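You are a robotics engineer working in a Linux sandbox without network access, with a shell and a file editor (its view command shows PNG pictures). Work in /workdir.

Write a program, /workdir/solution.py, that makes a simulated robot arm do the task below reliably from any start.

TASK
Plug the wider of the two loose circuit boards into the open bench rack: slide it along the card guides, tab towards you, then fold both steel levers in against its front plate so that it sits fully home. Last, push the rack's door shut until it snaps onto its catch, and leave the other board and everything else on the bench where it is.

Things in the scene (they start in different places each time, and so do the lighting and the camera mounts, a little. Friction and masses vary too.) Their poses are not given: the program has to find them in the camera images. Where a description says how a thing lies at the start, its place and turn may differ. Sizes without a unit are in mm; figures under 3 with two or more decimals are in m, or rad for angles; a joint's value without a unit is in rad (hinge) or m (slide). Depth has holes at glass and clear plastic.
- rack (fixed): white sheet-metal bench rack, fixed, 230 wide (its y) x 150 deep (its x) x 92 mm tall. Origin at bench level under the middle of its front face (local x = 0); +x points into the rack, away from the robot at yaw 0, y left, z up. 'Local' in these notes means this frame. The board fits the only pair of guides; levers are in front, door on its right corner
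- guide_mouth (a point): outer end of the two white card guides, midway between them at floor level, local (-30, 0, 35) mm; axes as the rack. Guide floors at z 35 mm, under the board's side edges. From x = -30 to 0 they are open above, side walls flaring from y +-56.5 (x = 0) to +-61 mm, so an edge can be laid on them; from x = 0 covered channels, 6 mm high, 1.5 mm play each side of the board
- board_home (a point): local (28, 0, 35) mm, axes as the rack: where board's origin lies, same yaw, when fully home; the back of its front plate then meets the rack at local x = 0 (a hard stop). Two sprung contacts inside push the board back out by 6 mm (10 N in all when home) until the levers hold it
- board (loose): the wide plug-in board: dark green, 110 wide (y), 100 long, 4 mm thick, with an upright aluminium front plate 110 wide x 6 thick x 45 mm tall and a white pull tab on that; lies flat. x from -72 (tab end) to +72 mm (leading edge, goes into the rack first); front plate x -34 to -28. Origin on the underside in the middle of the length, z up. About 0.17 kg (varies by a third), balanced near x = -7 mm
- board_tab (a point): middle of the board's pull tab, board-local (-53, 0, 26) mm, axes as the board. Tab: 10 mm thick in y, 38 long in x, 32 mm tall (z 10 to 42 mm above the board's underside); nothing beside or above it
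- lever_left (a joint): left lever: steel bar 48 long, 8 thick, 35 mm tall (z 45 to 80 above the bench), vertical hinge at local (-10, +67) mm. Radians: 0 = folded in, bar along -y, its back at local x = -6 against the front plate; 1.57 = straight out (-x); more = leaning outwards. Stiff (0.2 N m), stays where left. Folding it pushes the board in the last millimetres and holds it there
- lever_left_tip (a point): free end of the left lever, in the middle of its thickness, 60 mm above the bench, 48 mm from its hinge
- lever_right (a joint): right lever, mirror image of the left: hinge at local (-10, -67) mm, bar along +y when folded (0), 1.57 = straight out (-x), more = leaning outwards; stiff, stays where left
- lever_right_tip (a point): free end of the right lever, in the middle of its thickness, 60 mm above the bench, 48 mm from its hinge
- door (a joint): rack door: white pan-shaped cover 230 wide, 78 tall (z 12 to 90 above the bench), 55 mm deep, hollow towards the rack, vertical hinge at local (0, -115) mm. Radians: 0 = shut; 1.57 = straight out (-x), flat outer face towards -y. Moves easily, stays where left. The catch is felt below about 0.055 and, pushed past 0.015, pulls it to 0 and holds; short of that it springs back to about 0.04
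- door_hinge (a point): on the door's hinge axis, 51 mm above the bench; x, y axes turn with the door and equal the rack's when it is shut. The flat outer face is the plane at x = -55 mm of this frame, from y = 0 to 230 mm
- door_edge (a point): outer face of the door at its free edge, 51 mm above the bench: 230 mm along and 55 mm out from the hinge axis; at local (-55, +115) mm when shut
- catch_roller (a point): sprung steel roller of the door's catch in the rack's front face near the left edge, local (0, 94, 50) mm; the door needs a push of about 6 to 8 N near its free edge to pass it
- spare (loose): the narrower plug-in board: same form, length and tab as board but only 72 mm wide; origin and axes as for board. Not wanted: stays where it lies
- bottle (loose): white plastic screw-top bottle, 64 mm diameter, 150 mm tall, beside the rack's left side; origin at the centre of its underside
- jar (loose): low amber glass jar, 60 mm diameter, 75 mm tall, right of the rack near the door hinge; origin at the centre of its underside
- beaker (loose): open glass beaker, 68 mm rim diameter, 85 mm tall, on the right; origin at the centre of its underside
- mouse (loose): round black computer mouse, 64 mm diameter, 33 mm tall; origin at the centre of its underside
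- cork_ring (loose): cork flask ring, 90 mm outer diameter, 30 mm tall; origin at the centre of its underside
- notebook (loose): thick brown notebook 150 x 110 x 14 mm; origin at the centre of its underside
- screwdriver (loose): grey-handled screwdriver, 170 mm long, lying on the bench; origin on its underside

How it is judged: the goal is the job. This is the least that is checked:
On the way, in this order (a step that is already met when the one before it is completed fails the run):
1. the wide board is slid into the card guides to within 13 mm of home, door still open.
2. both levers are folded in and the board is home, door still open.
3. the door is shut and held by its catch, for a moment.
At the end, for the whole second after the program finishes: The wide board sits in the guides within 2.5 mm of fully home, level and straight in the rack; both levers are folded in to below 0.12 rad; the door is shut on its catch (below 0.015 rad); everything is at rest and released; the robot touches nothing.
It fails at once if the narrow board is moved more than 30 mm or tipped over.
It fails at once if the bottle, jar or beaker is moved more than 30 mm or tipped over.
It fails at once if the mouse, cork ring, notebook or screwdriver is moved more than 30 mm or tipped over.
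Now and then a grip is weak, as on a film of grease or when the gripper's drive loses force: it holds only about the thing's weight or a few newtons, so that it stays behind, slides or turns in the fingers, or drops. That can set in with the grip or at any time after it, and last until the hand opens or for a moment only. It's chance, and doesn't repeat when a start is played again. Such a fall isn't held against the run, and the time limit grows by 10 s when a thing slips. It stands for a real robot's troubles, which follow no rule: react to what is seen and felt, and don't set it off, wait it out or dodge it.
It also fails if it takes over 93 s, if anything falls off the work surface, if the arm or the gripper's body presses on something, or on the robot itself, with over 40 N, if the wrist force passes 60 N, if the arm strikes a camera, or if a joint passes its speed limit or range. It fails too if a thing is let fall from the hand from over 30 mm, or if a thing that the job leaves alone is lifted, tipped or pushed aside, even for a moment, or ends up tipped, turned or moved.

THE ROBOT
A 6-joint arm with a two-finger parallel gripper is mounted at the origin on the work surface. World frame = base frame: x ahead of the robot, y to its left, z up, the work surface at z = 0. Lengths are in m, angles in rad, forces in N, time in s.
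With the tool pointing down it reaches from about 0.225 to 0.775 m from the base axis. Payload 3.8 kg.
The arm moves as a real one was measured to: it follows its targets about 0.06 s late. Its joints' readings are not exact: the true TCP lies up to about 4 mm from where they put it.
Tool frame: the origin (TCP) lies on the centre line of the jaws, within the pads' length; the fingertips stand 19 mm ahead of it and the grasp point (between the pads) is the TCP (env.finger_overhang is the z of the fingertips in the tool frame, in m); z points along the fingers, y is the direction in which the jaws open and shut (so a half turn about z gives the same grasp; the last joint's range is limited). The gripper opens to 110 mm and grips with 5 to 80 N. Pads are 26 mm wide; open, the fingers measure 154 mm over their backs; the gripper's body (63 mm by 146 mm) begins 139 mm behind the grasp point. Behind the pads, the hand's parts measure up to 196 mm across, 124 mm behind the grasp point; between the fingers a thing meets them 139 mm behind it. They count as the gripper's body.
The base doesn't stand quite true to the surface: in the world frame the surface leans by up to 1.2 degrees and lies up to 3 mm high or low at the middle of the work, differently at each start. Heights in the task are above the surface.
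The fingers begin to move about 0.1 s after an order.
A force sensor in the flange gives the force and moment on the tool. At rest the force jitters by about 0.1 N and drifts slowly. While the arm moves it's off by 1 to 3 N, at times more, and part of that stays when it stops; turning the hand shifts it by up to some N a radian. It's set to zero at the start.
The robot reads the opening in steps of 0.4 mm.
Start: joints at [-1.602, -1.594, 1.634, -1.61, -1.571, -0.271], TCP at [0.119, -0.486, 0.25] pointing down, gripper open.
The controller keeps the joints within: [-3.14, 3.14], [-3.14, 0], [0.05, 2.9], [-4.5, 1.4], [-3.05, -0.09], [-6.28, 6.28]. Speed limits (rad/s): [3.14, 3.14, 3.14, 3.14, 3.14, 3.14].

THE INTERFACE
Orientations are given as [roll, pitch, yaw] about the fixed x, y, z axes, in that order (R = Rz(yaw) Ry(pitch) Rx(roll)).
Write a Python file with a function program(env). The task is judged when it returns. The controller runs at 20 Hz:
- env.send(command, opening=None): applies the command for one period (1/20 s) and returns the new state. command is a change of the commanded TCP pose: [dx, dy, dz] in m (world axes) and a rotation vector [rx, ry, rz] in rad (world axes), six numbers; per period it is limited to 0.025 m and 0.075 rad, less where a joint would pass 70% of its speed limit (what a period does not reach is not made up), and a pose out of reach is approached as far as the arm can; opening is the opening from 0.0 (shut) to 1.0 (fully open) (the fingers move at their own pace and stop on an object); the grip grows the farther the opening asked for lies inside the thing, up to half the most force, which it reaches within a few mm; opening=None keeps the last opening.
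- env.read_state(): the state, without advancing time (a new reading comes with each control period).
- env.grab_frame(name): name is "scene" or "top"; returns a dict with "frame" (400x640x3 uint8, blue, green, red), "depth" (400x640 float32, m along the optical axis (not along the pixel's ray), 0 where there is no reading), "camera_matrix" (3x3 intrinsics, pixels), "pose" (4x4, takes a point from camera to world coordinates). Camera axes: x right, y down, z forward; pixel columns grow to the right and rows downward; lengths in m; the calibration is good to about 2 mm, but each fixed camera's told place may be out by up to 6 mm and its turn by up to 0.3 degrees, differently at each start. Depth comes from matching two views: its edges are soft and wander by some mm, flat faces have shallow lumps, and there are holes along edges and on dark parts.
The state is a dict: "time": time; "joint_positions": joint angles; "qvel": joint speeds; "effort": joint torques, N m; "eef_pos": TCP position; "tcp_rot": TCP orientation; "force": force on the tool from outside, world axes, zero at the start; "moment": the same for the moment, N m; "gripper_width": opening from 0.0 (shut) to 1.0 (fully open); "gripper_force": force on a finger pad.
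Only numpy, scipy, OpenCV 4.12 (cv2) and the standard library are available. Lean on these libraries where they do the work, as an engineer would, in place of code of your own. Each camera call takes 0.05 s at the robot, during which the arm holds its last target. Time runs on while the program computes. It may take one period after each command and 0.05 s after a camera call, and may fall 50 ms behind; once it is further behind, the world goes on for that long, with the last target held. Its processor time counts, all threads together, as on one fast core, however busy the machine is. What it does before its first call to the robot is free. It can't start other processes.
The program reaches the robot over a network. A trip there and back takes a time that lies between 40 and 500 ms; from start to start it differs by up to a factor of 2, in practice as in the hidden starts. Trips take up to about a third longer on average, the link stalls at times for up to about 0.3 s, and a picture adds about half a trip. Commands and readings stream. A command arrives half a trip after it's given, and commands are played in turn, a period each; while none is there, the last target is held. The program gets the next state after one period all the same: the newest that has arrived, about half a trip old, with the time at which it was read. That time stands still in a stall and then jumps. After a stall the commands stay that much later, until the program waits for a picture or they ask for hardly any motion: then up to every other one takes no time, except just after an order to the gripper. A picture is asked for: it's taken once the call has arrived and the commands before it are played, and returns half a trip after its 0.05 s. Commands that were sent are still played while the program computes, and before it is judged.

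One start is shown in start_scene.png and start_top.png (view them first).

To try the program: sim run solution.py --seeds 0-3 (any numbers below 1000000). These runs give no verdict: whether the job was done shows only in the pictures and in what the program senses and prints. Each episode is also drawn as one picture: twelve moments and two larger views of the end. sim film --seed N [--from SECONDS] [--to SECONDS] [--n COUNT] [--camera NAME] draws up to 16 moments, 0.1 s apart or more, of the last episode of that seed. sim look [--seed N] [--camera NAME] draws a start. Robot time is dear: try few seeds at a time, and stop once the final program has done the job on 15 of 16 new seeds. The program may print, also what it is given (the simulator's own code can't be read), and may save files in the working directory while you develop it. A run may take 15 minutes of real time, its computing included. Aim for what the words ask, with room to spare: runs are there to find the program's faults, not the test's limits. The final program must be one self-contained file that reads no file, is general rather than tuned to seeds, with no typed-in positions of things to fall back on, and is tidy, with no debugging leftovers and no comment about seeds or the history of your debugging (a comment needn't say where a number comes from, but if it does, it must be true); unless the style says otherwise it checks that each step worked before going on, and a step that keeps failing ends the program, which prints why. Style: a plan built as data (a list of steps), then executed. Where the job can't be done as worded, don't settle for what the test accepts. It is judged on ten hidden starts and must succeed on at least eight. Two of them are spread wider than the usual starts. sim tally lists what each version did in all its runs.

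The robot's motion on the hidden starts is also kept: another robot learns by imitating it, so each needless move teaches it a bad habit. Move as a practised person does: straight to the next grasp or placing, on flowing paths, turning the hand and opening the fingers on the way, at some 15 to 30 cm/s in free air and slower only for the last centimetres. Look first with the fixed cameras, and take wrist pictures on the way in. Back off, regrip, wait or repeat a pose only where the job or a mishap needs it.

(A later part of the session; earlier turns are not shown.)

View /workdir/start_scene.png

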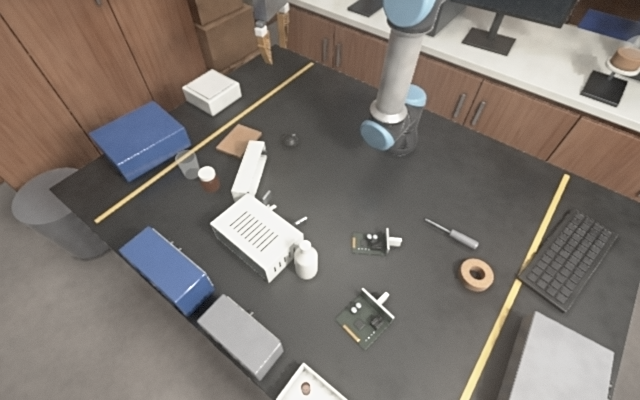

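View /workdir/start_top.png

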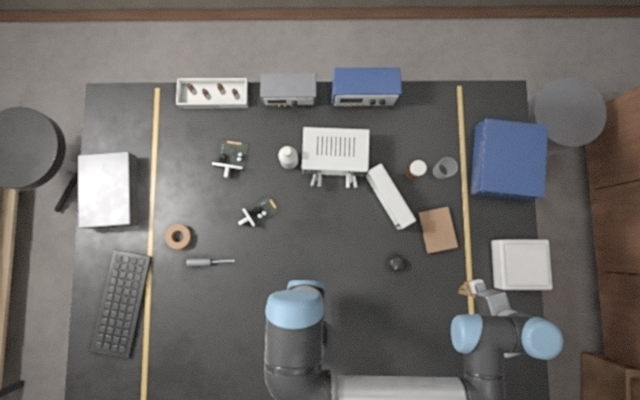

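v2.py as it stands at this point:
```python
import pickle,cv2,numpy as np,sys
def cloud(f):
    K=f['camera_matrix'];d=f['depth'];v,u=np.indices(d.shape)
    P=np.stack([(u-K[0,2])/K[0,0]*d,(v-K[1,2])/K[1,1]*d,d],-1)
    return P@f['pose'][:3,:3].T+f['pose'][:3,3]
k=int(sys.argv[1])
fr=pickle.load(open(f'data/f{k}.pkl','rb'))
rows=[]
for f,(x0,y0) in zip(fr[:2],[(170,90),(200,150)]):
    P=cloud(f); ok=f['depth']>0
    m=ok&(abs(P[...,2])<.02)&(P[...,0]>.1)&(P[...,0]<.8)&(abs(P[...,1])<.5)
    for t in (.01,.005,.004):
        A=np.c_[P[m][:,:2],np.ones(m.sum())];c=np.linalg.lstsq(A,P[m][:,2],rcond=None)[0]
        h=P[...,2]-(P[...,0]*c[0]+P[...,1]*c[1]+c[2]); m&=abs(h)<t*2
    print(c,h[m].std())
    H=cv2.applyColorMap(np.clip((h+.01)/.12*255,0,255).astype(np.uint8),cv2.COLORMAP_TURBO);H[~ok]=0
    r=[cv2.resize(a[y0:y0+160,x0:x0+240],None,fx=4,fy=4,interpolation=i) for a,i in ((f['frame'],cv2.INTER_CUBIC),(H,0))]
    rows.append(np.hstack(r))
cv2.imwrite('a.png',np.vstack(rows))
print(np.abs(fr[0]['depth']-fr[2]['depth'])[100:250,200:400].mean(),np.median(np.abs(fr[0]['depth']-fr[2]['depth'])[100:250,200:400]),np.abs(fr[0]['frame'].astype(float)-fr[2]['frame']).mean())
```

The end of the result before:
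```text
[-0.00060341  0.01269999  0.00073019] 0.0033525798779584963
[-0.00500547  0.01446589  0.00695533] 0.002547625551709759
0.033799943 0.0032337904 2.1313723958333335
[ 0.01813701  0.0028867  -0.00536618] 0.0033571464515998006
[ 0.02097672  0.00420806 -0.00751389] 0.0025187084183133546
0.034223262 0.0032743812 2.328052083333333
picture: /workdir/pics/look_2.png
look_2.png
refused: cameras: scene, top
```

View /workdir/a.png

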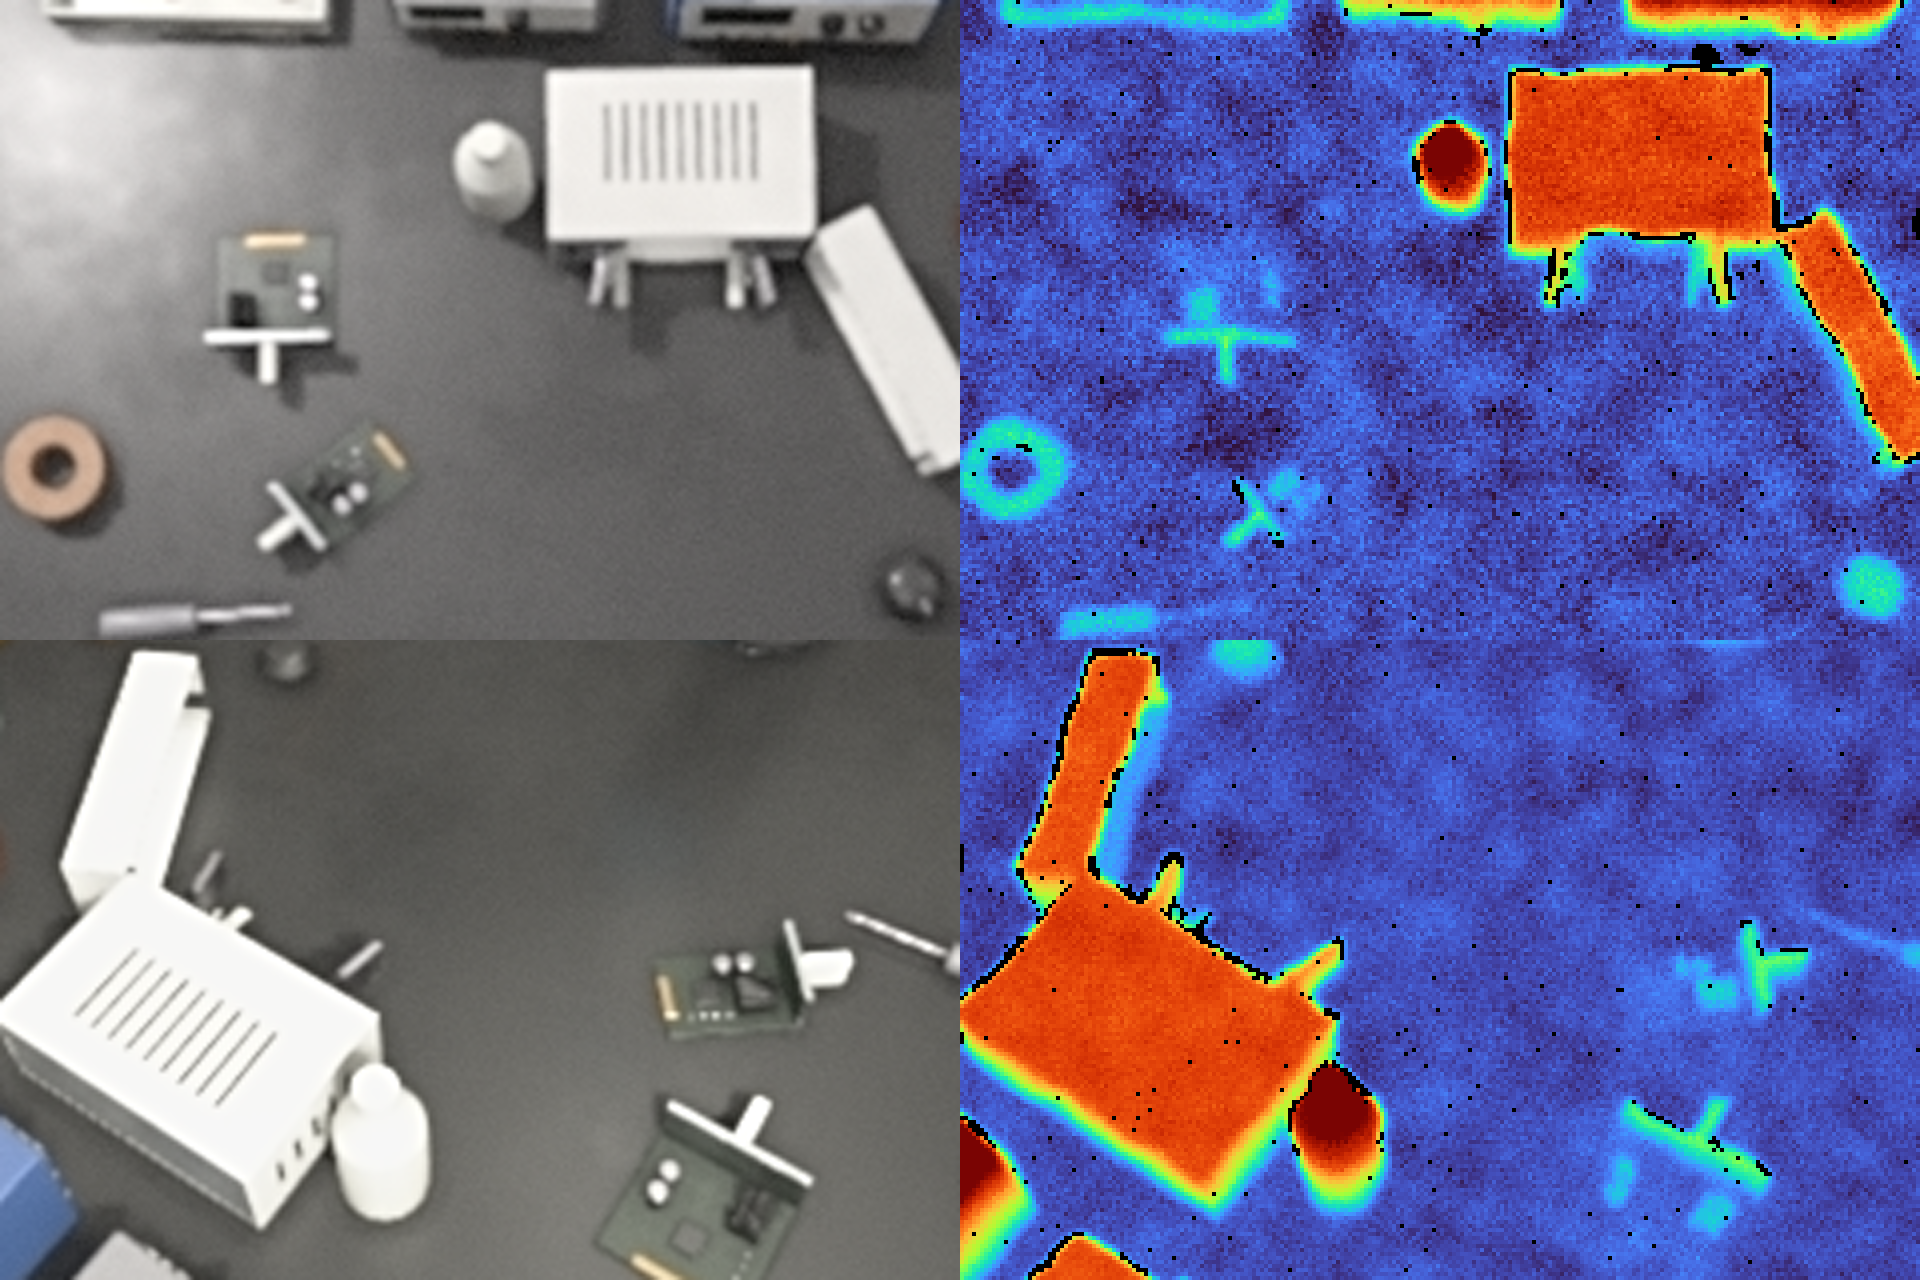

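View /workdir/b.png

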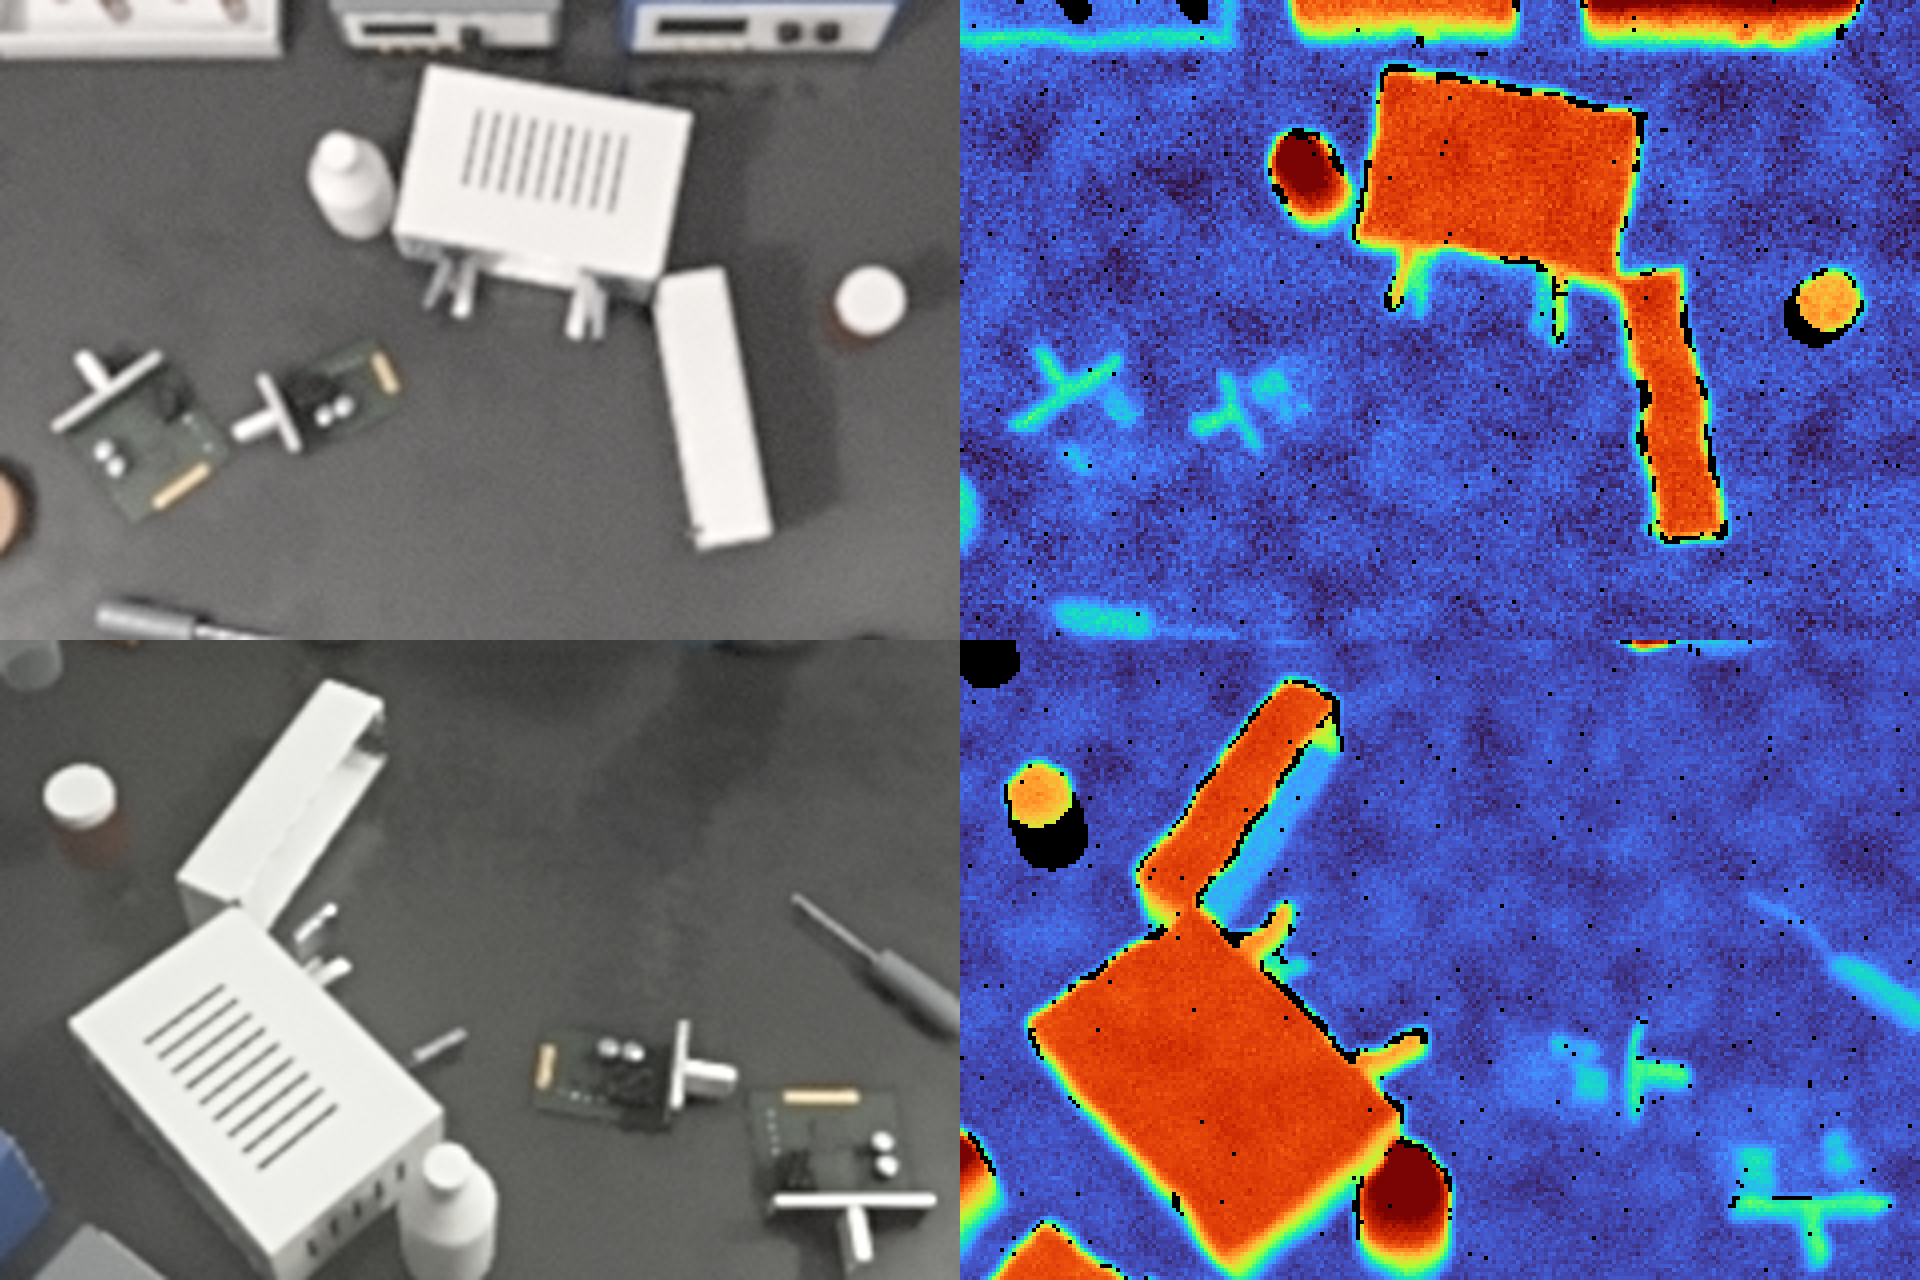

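```bash
cd /workdir; cat > vis.py <<'E'
import cv2
import numpy as np
from scipy.optimize import least_squares
from scipy.spatial.transform import Rotation
from scipy.special import expit
cv2.setNumThreads(1)
MM=1e-3
def pose(x=0., y=0., z=0., yaw=0., pitch=0., roll=0.):
    T = np.eye(4)
    T[:3, :3] = Rotation.from_euler("xyz", [roll, pitch, yaw]).as_matrix()
    T[:3, 3] = x, y, z
    return T
def apply(T, p): return np.asarray(p) @ T[:3, :3].T + T[:3, 3]
inv=np.linalg.inv
CELL=0.004
GX,GY=np.meshgrid(np.arange(0.1,0.9,CELL),np.arange(-0.6,0.6,CELL),indexing='ij')
class View:
    def __init__(s,f,bench=None):
        s.image=f['frame'].astype(np.float32); s.K=f['camera_matrix']; d=f['depth']
        v,u=np.indices(d.shape)
        P=apply(f['pose'],np.dstack([(u-s.K[0,2])/s.K[0,0]*d,(v-s.K[1,2])/s.K[1,1]*d,d]))
        if bench is None:
            Q=P[(d>0)&(P[...,0]>.2)&(P[...,0]<.75)&(abs(P[...,1])<.45)]
            A=np.c_[Q[:,:2],np.ones(len(Q))];c=np.zeros(3)
            for band in (.025,.012,.007,.007):
                m=abs(Q[:,2]-A@c)<band; c=np.linalg.lstsq(A[m],Q[m,2],rcond=None)[0]
            bench=pose(z=c[2],pitch=-np.arctan(c[0]),roll=np.arctan(c[1]))
        s.bench=bench; s.cam=inv(bench)@f['pose']; s.tocam=inv(s.cam)
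        s.P=apply(inv(bench),P)
        s.height=np.where(d>0,s.P[...,2],np.nan).astype(np.float32)
    def project(s,p):
        q=apply(s.tocam,p)@s.K.T
        return q[...,:2]/q[...,2:]
    def sample(s,im,p,border=np.nan,interp=cv2.INTER_NEAREST):
        uv=s.project(p).astype(np.float32)
        return cv2.remap(im,uv[...,0],uv[...,1],interp,borderValue=border)
    def level(s,z): return s.sample(s.height,np.dstack([GX,GY,np.full_like(GX,z)]))
def find_rack(v):
    h=v.level(.092)
    m=(abs(h-.092)<.012).astype(np.uint8)
    m=cv2.morphologyEx(m,cv2.MORPH_CLOSE,np.ones((2,2),np.uint8))
    m=cv2.morphologyEx(m,cv2.MORPH_OPEN,cv2.getStructuringElement(cv2.MORPH_ELLIPSE,(23,23)))
    best=[]
    for c in cv2.findContours(m,cv2.RETR_EXTERNAL,cv2.CHAIN_APPROX_NONE)[0]:
        (x,y),(a,b),ang=cv2.minAreaRect(np.c_[GX[c[:,0,1],0],GY[0,c[:,0,0]]].astype(np.float32))
        yaw=np.radians(ang)+(np.pi/2 if a>b else 0); yaw=(yaw+np.pi/2)%np.pi-np.pi/2
        best.append((abs(min(a,b)-.146)+abs(max(a,b)-.226),x-.075*np.cos(yaw),y-.075*np.sin(yaw),yaw))
    best.sort(); return best
def templates():
    g=np.arange(-20,21)*CELL; X,Y=np.meshgrid(g,g,indexing='ij'); out=[]
    for a in np.radians(np.arange(0,360,6)):
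        x=X*np.cos(a)+Y*np.sin(a)-.031; y=-X*np.sin(a)+Y*np.cos(a)
        d=np.minimum(np.hypot(x+.031,np.maximum(abs(y)-.052,0)),np.hypot(y,np.maximum(abs(x+.051)-.018,0)))
        on=np.exp(-(d/.005)**2); off=((d>.010)&(d<.022))*1.
        out.append((a,(on/on.sum()-off/off.sum()).astype(np.float32)))
    return out
TPL=templates()
def find_board(vs):
    hs=np.array([v.level(.042) for v in vs])
    m=np.where(hs<.06,np.clip(hs/.035,0,1),0).mean(0).astype(np.float32)
    best=[]
    for a,t in TPL:
        r=cv2.matchTemplate(m,t,cv2.TM_CCORR); _,s,_,(j,i)=cv2.minMaxLoc(r)
        best.append((s,GX[i+20,0]+.031*np.cos(a),GY[0,j+20]+.031*np.sin(a),a))
    best.sort(reverse=True); b=best[0]
    return b,[c[0] for c in best if np.hypot(c[1]-b[1],c[2]-b[2])>.07][:1]
def box(x0,x1,y0,y1,z0,z1):
    c=np.array([[x,y,z] for x in (x0,x1) for y in (y0,y1) for z in (z0,z1)])*MM
    return c[[[1,5,7,3],[0,1,3,2],[4,6,7,5],[0,4,5,1],[2,3,7,6]]]
def fit(v,model,p0,sig,margin=4,blur=.8,dbg=None,nfev=12):
    p0=np.array(p0,float);sig=np.array(sig,float);eye=v.cam[:3,3]
    parts=model(p0)
    seen=[np.einsum('fi,fi->f',np.cross(b[:,1]-b[:,0],b[:,2]-b[:,1]),eye-b[:,0])>0 for b in parts]
    mask=np.zeros(v.height.shape,np.uint8)
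    cv2.polylines(mask,[q for b,s in zip(parts,seen) for q in np.round(v.project(b[s])).astype(np.int32)],True,1,2*margin+1)
    r,c=np.nonzero(mask); px=np.c_[c,r,np.ones(len(r))].astype(np.float32); obs=v.image[r,c].astype(float)
    n=(px[:,:2]-px[:,:2].mean(0))/px[:,:2].std(0); bg=np.c_[np.ones(len(n)),n].T
    def render(p):
        free=np.ones(len(px));cols=[]
        for b,s in zip(model(p),seen):
            q=v.project(b[s]); e=np.roll(q,-1,1)-q
            nn=np.dstack([e[...,1],-e[...,0]])/np.linalg.norm(e,axis=2,keepdims=True)
            L=np.dstack([nn,-(nn*q).sum(2)]).astype(np.float32)
            t=np.tanh(L@px.T*np.float32(.85/blur))
            cov=np.maximum(t[:,0]+t[:,2],0)*np.maximum(t[:,1]+t[:,3],0)/4
            cols.append(cov*free); free=free*np.maximum(1-cov.sum(0),0)
        return np.vstack(cols+[bg*free]).T
    w=np.ones((len(px),1)); p=p0.copy()
    for it in range(nfev):
        A=render(p); Aw=A*w
        N=inv(Aw.T@A+.01*np.eye(A.shape[1])); col=N@(Aw.T@obs); pred=A@col; res=obs-pred
        J=[]
        for k in range(len(p)):
            d=np.zeros(len(p));d[k]=sig[k]*.02
            D=(render(p+d)@col-pred)/.02
            J.append(((D-A@(N@(Aw.T@D)))*np.sqrt(w)).ravel())
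        J=np.array(J)/40
        step=np.linalg.solve(J@J.T+np.eye(len(p)),J@(res*np.sqrt(w)).ravel()/40-(p-p0)/sig)
        p+=step*sig
        w=1/(1+(res**2).mean(1,keepdims=True)/25**2)
        if abs(step).max()<.005: break
    if dbg is not None:
        im=v.image.copy(); im[r,c]=pred; sl=np.s_[r.min():r.max(),c.min():c.max()]
        dbg.append(np.hstack([v.image[sl],im[sl],128+2*(v.image[sl]-im[sl])]).clip(0,255).astype(np.uint8))
    return p,np.sqrt((res**2).mean()),it
def ortho(v,T,xr,yr,z,res=.5):
    x,y=np.meshgrid(np.arange(xr[1],xr[0],-res)*MM,np.arange(yr[1],yr[0],-res)*MM,indexing='ij')
    return v.sample(v.image,apply(T,np.dstack([x,y,np.full_like(x,z*MM)])),0,cv2.INTER_CUBIC)
E
cat > t1.py <<'E'
from vis import *
import pickle,time
RB=[box(0,150,-115,115,0,92)]
BB=[box(-34,-28,-55,55,0,45),box(-72,-34,-5,5,10,42),box(-28,72,-55,55,0,4)]
R=[[],[]];B=[[],[]];B2=[[],[]];F=[]
for k in range(8):
    fr=pickle.load(open(f'data/f{k}.pkl','rb'));t=time.time()
    vs=[View(f) for f in fr[:2]]
    b,o=find_board(vs); print(k,np.round(b,3),np.round(o,2),time.time()-t)
    for i,v in enumerate(vs):
        r=find_rack(v)
        p,e,it=fit(v,lambda p:[apply(pose(p[0],p[1],0,p[2]),x) for x in RB],r[0][1:],[.01,.01,.05],nfev=20)
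        q,e2,it2=fit(v,lambda p:[apply(pose(p[0],p[1],0,p[2]),x) for x in BB],b[1:],[.01,.01,.1],nfev=20)
        print('  ',np.round(r[0],3),np.round([x[0] for x in r[1:]],3),p.round(4),round(e),it,q.round(4),round(e2),it2)
        R[i].append(ortho(v,pose(p[0],p[1],0,p[2]),(-70,170),(-130,130),92))
        B[i].append(ortho(v,pose(q[0],q[1],0,q[2]),(-80,80),(-65,65),4,.25))
        if i==0:F.append(ortho(v,pose(p[0],p[1],0,p[2]),(-80,40),(-130,130),40))
cv2.imwrite('a.png',np.vstack([np.hstack([np.mean(x,0) for x in R]),np.hstack([np.mean(x,0) for x in B])]+[np.hstack(F[i:i+2]) for i in (0,2)]))
pickle.dump((np.mean(R[0]+R[1],0),np.mean(B[0]+B[1],0)),open('avg.pkl','wb'))
E
OMP_NUM_THREADS=1 python3 t1.py
```

View /workdir/a.png

```text
0 [0.637 0.495 0.342 3.77 ] [0.44] 0.09261393547058105
   [ 0.008  0.639 -0.006 -0.175] [] [ 0.6363 -0.0087 -0.1959] 36 7 [0.499  0.3436 3.7722] 26 9
   [ 0.009  0.628 -0.006 -0.197] [0.128] [ 0.6218 -0.0131 -0.1969] 33 17 [0.4888 0.3414 3.7748] 34 7
1 [0.416 0.468 0.239 1.047] [0.4] 0.07521414756774902
   [ 0.006  0.582 -0.042  0.18 ] [0.132] [ 0.5788 -0.0445  0.1818] 32 19 [0.4843 0.2334 0.8174] 34 19
   [ 0.01   0.592 -0.047  0.165] [] [ 0.5858 -0.0539  0.1818] 29 17 [0.4744 0.2422 0.9755] 35 19
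2 [0.627 0.637 0.344 1.152] [0.44] 0.06689000129699707
   [ 0.008  0.657 -0.01  -0.149] [0.208] [ 0.6538 -0.0139 -0.1596] 33 7 [0.6336 0.3442 1.2293] 31 9
   [ 0.008  0.653 -0.002 -0.177] [] [ 0.6471 -0.0098 -0.1617] 46 19 [0.6275 0.3517 1.2157] 30 19
3 [0.581 0.583 0.259 0.105] [0.39] 0.07361316680908203
   [ 0.009  0.638 -0.109  0.031] [0.148] [ 0.635  -0.1142  0.0349] 34 7 [0.5851 0.2606 0.048 ] 30 18
   [ 0.004  0.645 -0.1    0.   ] [] [ 0.6371 -0.1087  0.0295] 44 19 [0.5813 0.2595 0.0465] 22 7
4 [0.654 0.551 0.344 4.294] [0.51] 0.07056498527526855
   [ 0.005  0.607  0.032 -0.165] [0.14] [ 0.604   0.0237 -0.1703] 31 13 [0.5489 0.3425 4.2565] 19 7
   [ 0.009  0.61   0.031 -0.159] [0.156] [ 0.6027  0.0236 -0.1634] 32 11 [0.546  0.3451 4.2617] 33 6
5 [0.573 0.545 0.09  0.628] [0.49] 0.06932544708251953
   [ 0.008  0.641 -0.071 -0.038] [0.18] [ 0.6375 -0.0732 -0.0912] 31 8 [0.5465 0.0945 0.682 ] 20 7
   [ 0.009  0.649 -0.064 -0.149] [] [ 0.6409 -0.0752 -0.0784] 41 17 [0.5439 0.0899 0.6825] 20 8
6 [0.644 0.57  0.314 3.351] [0.5] 0.07342529296875
   [0.008 0.581 0.01  0.   ] [0.144] [ 0.5771  0.0089 -0.0484] 27 11 [0.5651 0.3158 3.3514] 20 14
   [0.012 0.585 0.012 0.   ] [] [ 0.5804  0.0102 -0.0463] 28 7 [0.5696 0.3175 3.3458] 35 10
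7 [0.672 0.571 0.326 3.77 ] [0.5] 0.06703662872314453
   [ 0.008  0.579 -0.015 -0.107] [0.156] [ 0.5774 -0.0204 -0.1059] 32 13 [0.5714 0.3217 3.8139] 21 11
   [ 0.009  0.582 -0.007 -0.155] [0.232] [ 0.5728 -0.0169 -0.1138] 40 19 [0.5718 0.3267 3.8175] 31 11
[ WARN:0@2.392] global loadsave.cpp:1063 imwrite_ Unsupported depth image for selected encoder is fallbacked to CV_8U.
```

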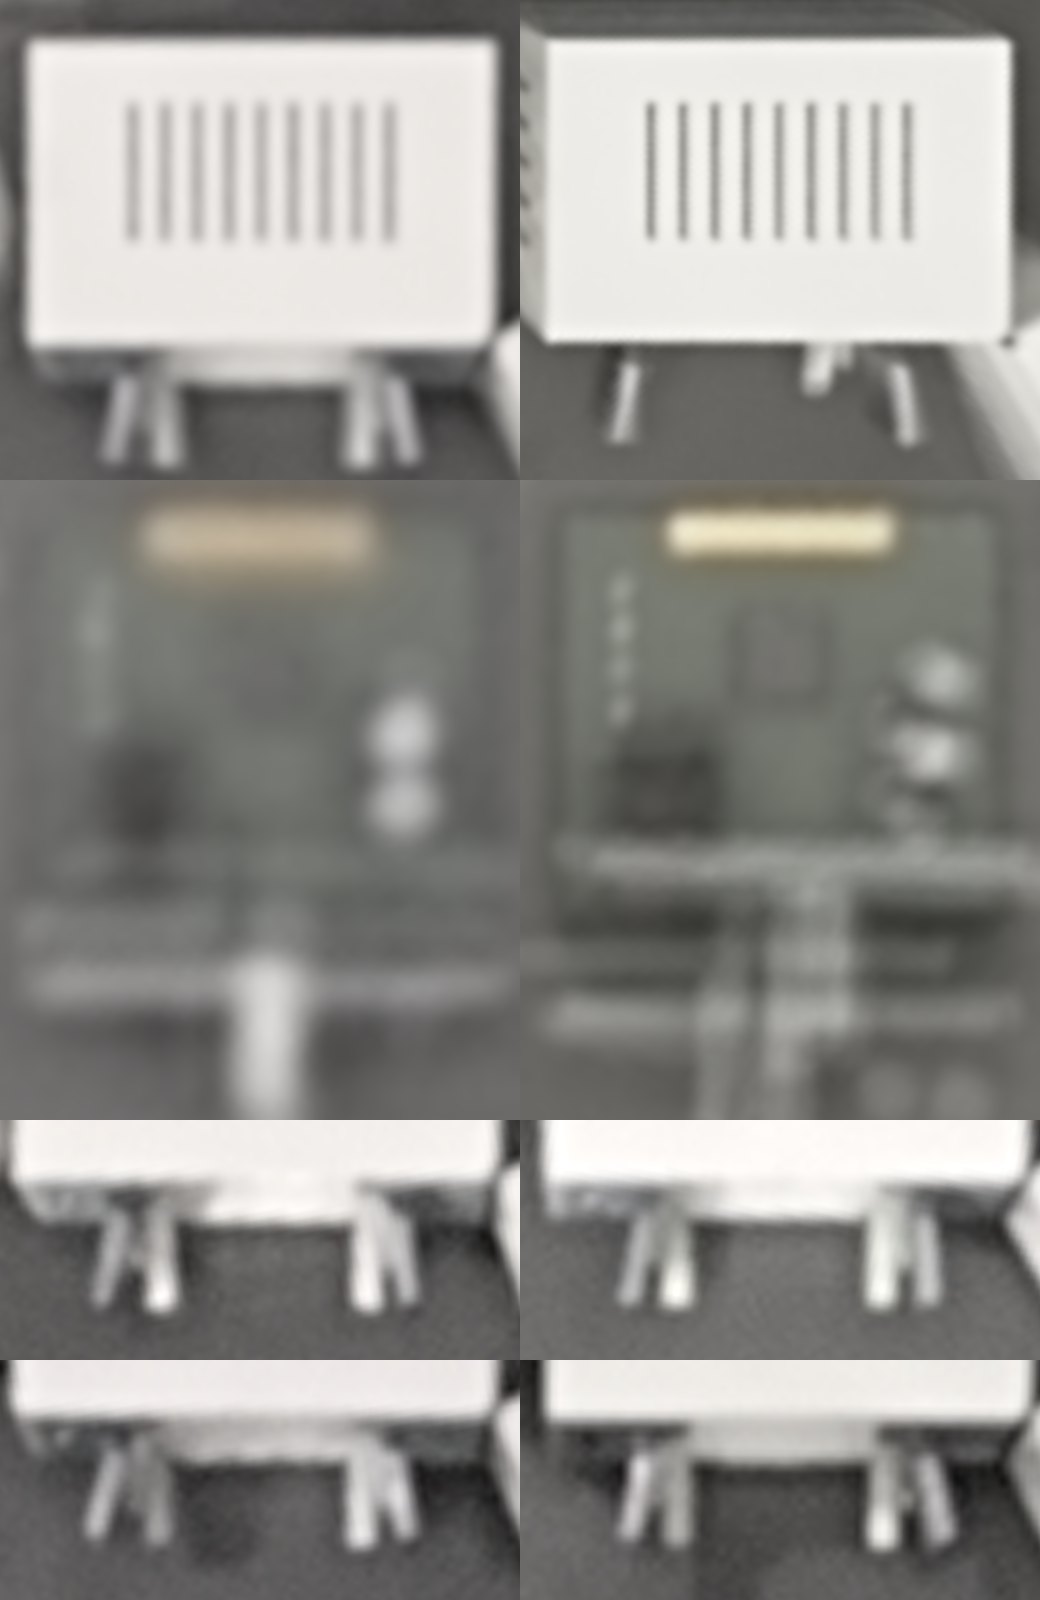

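```bash
cd /workdir; python3 v2.py 1; cat > e1.py <<'E'
import numpy as np,pickle,sys,os
sys.path.insert(0,'/workdir')
from scipy.spatial.transform import Rotation as Ro
def program(env):
    s=env.read_state(); p=s['eef_pos'].copy(); R=Ro.from_euler('xyz',s['tcp_rot'])
    out=[]
    def go(q,yaw,T,op):
        nonlocal p,R
        n=int(T*20); dr=(Ro.from_euler('xyz',[np.pi,0,yaw])*R.inv()).as_rotvec(); dp=np.array(q)-p
        u=np.arange(n+1)/n; u=u**3*(10-15*u+6*u*u)
        for d in np.diff(u): s=env.send(np.r_[dp*d,dr*d],op)
        for i in range(6): s=env.send(np.zeros(6))
        p=np.array(q);R=Ro.from_euler('xyz',[np.pi,0,yaw])
        fr=[env.grab_frame(n) for n in('top','scene')]; s=env.read_state()
        print({k:np.round(s[k],4).tolist() for k in ('time','eef_pos','tcp_rot','force','moment','gripper_width')})
        out.append((fr,s))
    go([.35,-.05,.15],np.pi,3,.4)
    go([.42,.0,.08],np.pi,1,.09)
    go([.42,.0,.08],np.pi/2,2,0)
    go([.42,.15,.09],np.pi*.75,2,.5)
    go([.55,.3,.1],np.pi*.75,2,.5)
    pickle.dump(out,open('/workdir/e1.pkl','wb'))
E
sim run e1.py --seeds 3; python3 -c "
import pickle,cv2
from vis import *
o=pickle.load(open('e1.pkl','rb'));rows=[]
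for i in (0,1):
  r=[]
  for fr,s in o:
    v=View(fr[i],np.eye(4));u,w=v.project(s['eef_pos']).astype(int)
    r.append(cv2.resize(fr[i]['frame'][w-60:w+40,u-40:u+60],None,fx=4,fy=4,interpolation=cv2.INTER_CUBIC))
    cv2.circle(r[-1],(162,242),3,(0,0,255),-1)
  rows.append(np.hstack(r))
cv2.imwrite('b.png',np.vstack(rows))"; ls pics
```

View /workdir/a.png

View /workdir/b.png

```text
[-0.01826846  0.00420129  0.00976979] 0.003398074105054288
[-0.01622272  0.00176172  0.00368898] 0.0024840930679778206
0.030648079 0.0032560825 2.15258203125
seed 3: ran (14.95 s)
  peaks (forces smoothed over 0.04 s; joint_speed as a share of its limit): {'wrist_N': 1.03, 'joint_speed': 0.46}
  printed:
    {'time': 3.6667, 'eef_pos': [0.35, -0.05, 0.15], 'tcp_rot': [-3.1416, -0.0, -3.1416], 'force': [-1.8426, -0.1968, -0.5546], 'moment': [-0.0206, 0.0164, 0.0145], 'gripper_width': 0.4006}
    {'time': 5.4, 'eef_pos': [0.42, 0.0, 0.08], 'tcp_rot': [-3.1416, -0.0, -3.1416], 'force': [-2.2312, 0.1042, -0.2424], 'moment': [-0.0012, 0.0167, -0.001], 'gripper_width': 0.0905}
    {'time': 8.1417, 'eef_pos': [0.42, -0.0, 0.08], 'tcp_rot': [-3.1416, 0.0, 1.5708], 'force': [-0.1581, -0.6023, -0.3088], 'moment': [-0.0106, -0.0075, -0.0026], 'gripper_width': 0.0032}
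    {'time': 10.875, 'eef_pos': [0.42, 0.15, 0.09], 'tcp_rot': [-3.1416, 0.0, 2.3562], 'force': [-0.8075, -0.4416, -0.6582], 'moment': [-0.033, -0.0021, 0.0128], 'gripper_width': 0.5008}
    {'time': 13.6, 'eef_pos': [0.55, 0.3, 0.1], 'tcp_rot': [-3.1416, 0.0, 2.3562], 'force': [-0.9742, 0.1879, -0.8057], 'moment': [-0.0096, -0.0089, 0.0088], 'gripper_width': 0.5008}
seed 3 drawn, picture: /workdir/pics/film_10_3.png
1 run
film_10_3.png
look_2.png
```

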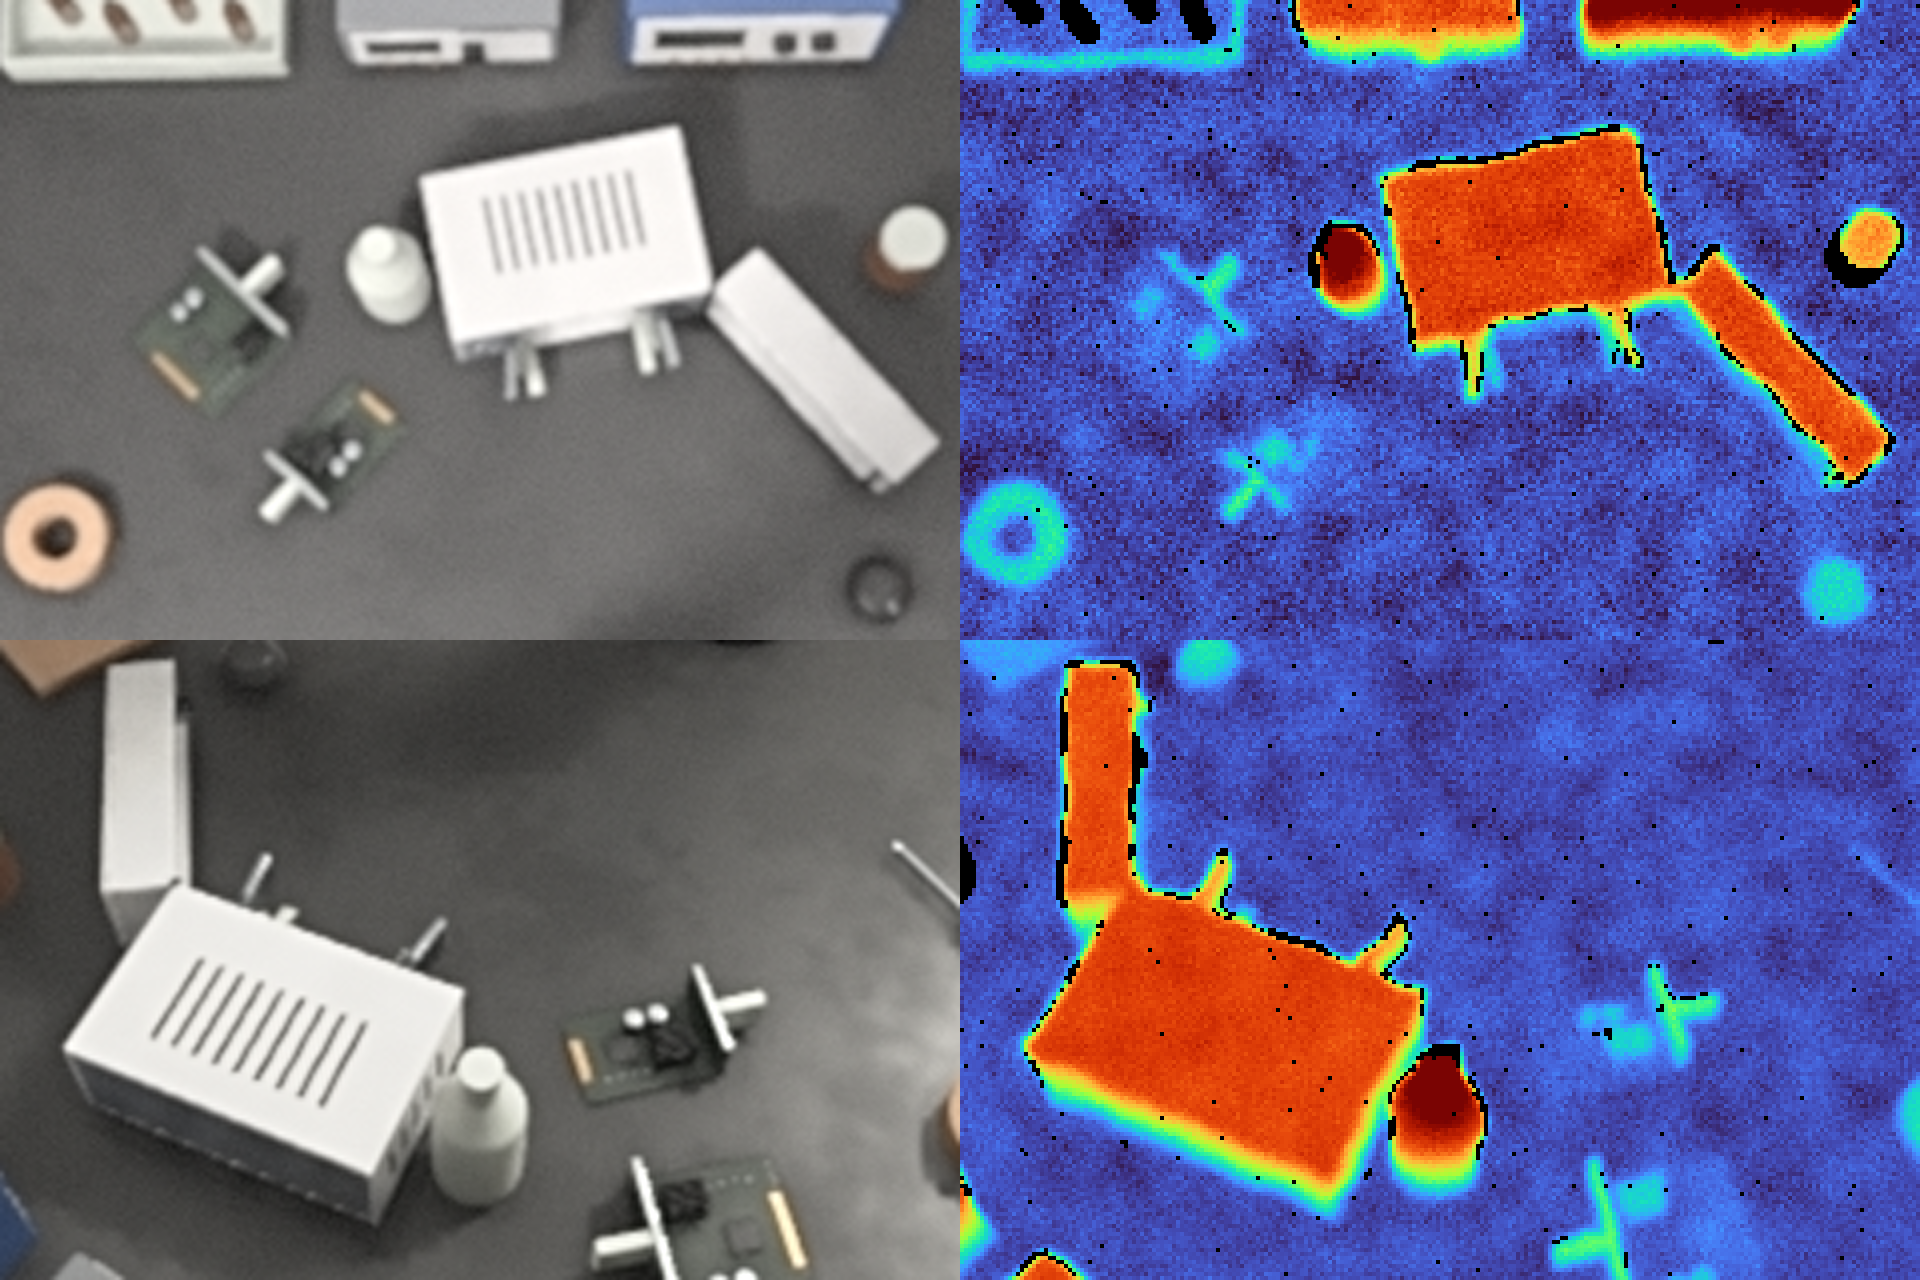

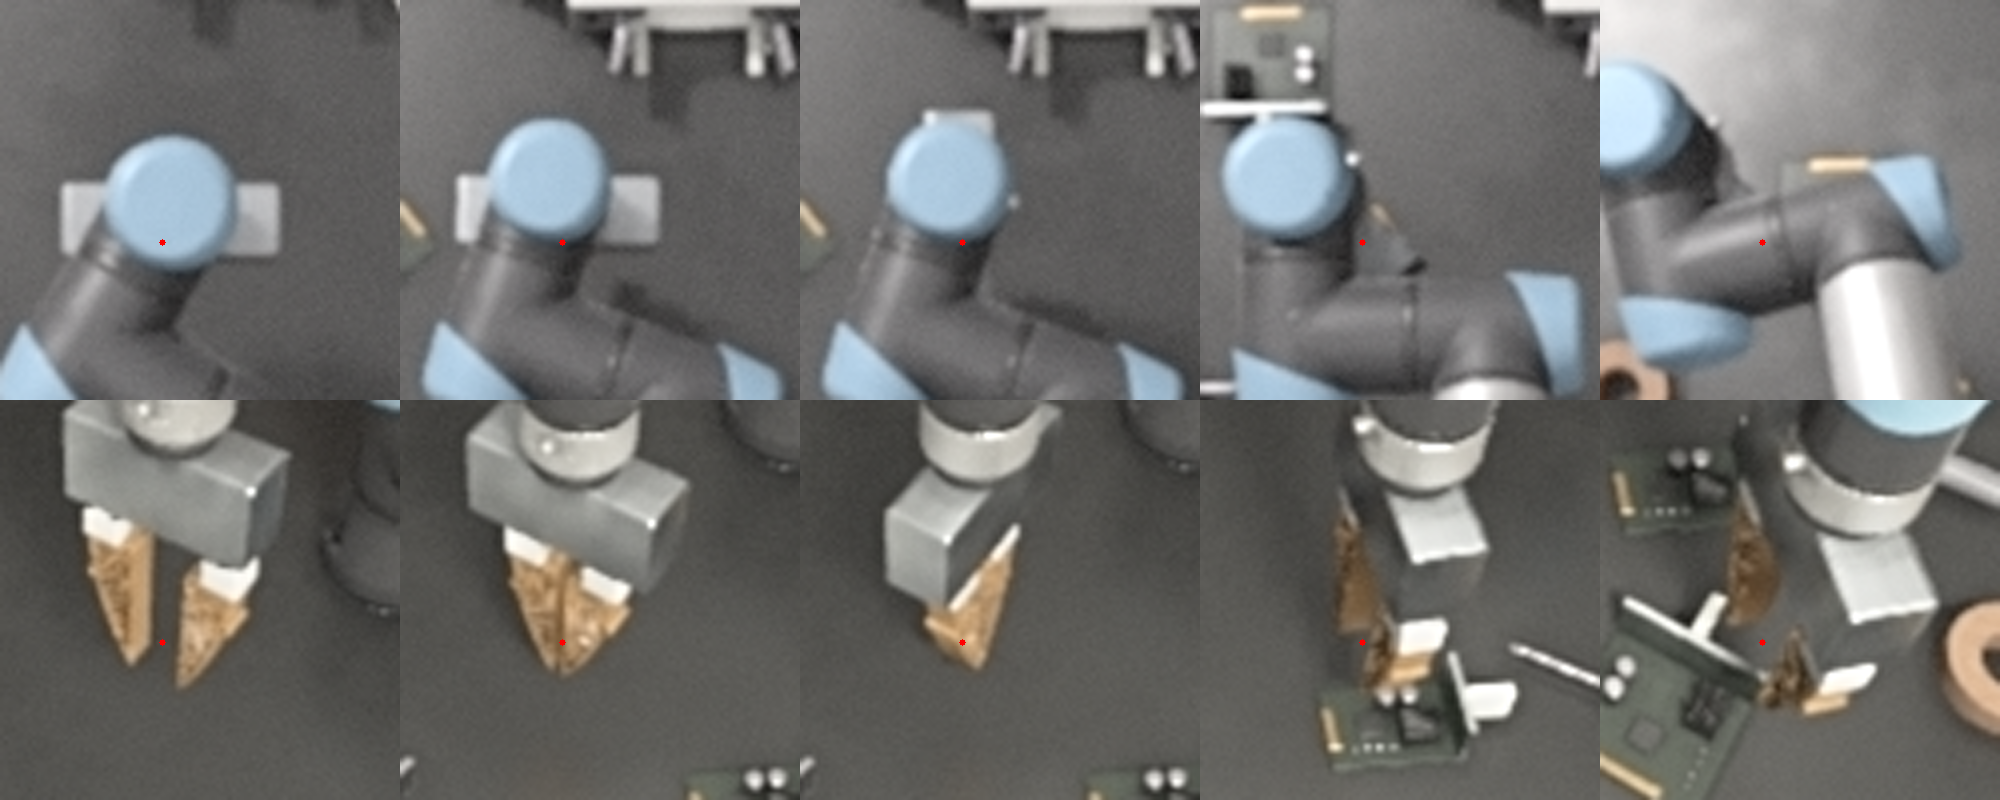

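View /workdir/pics/film_10_3.png

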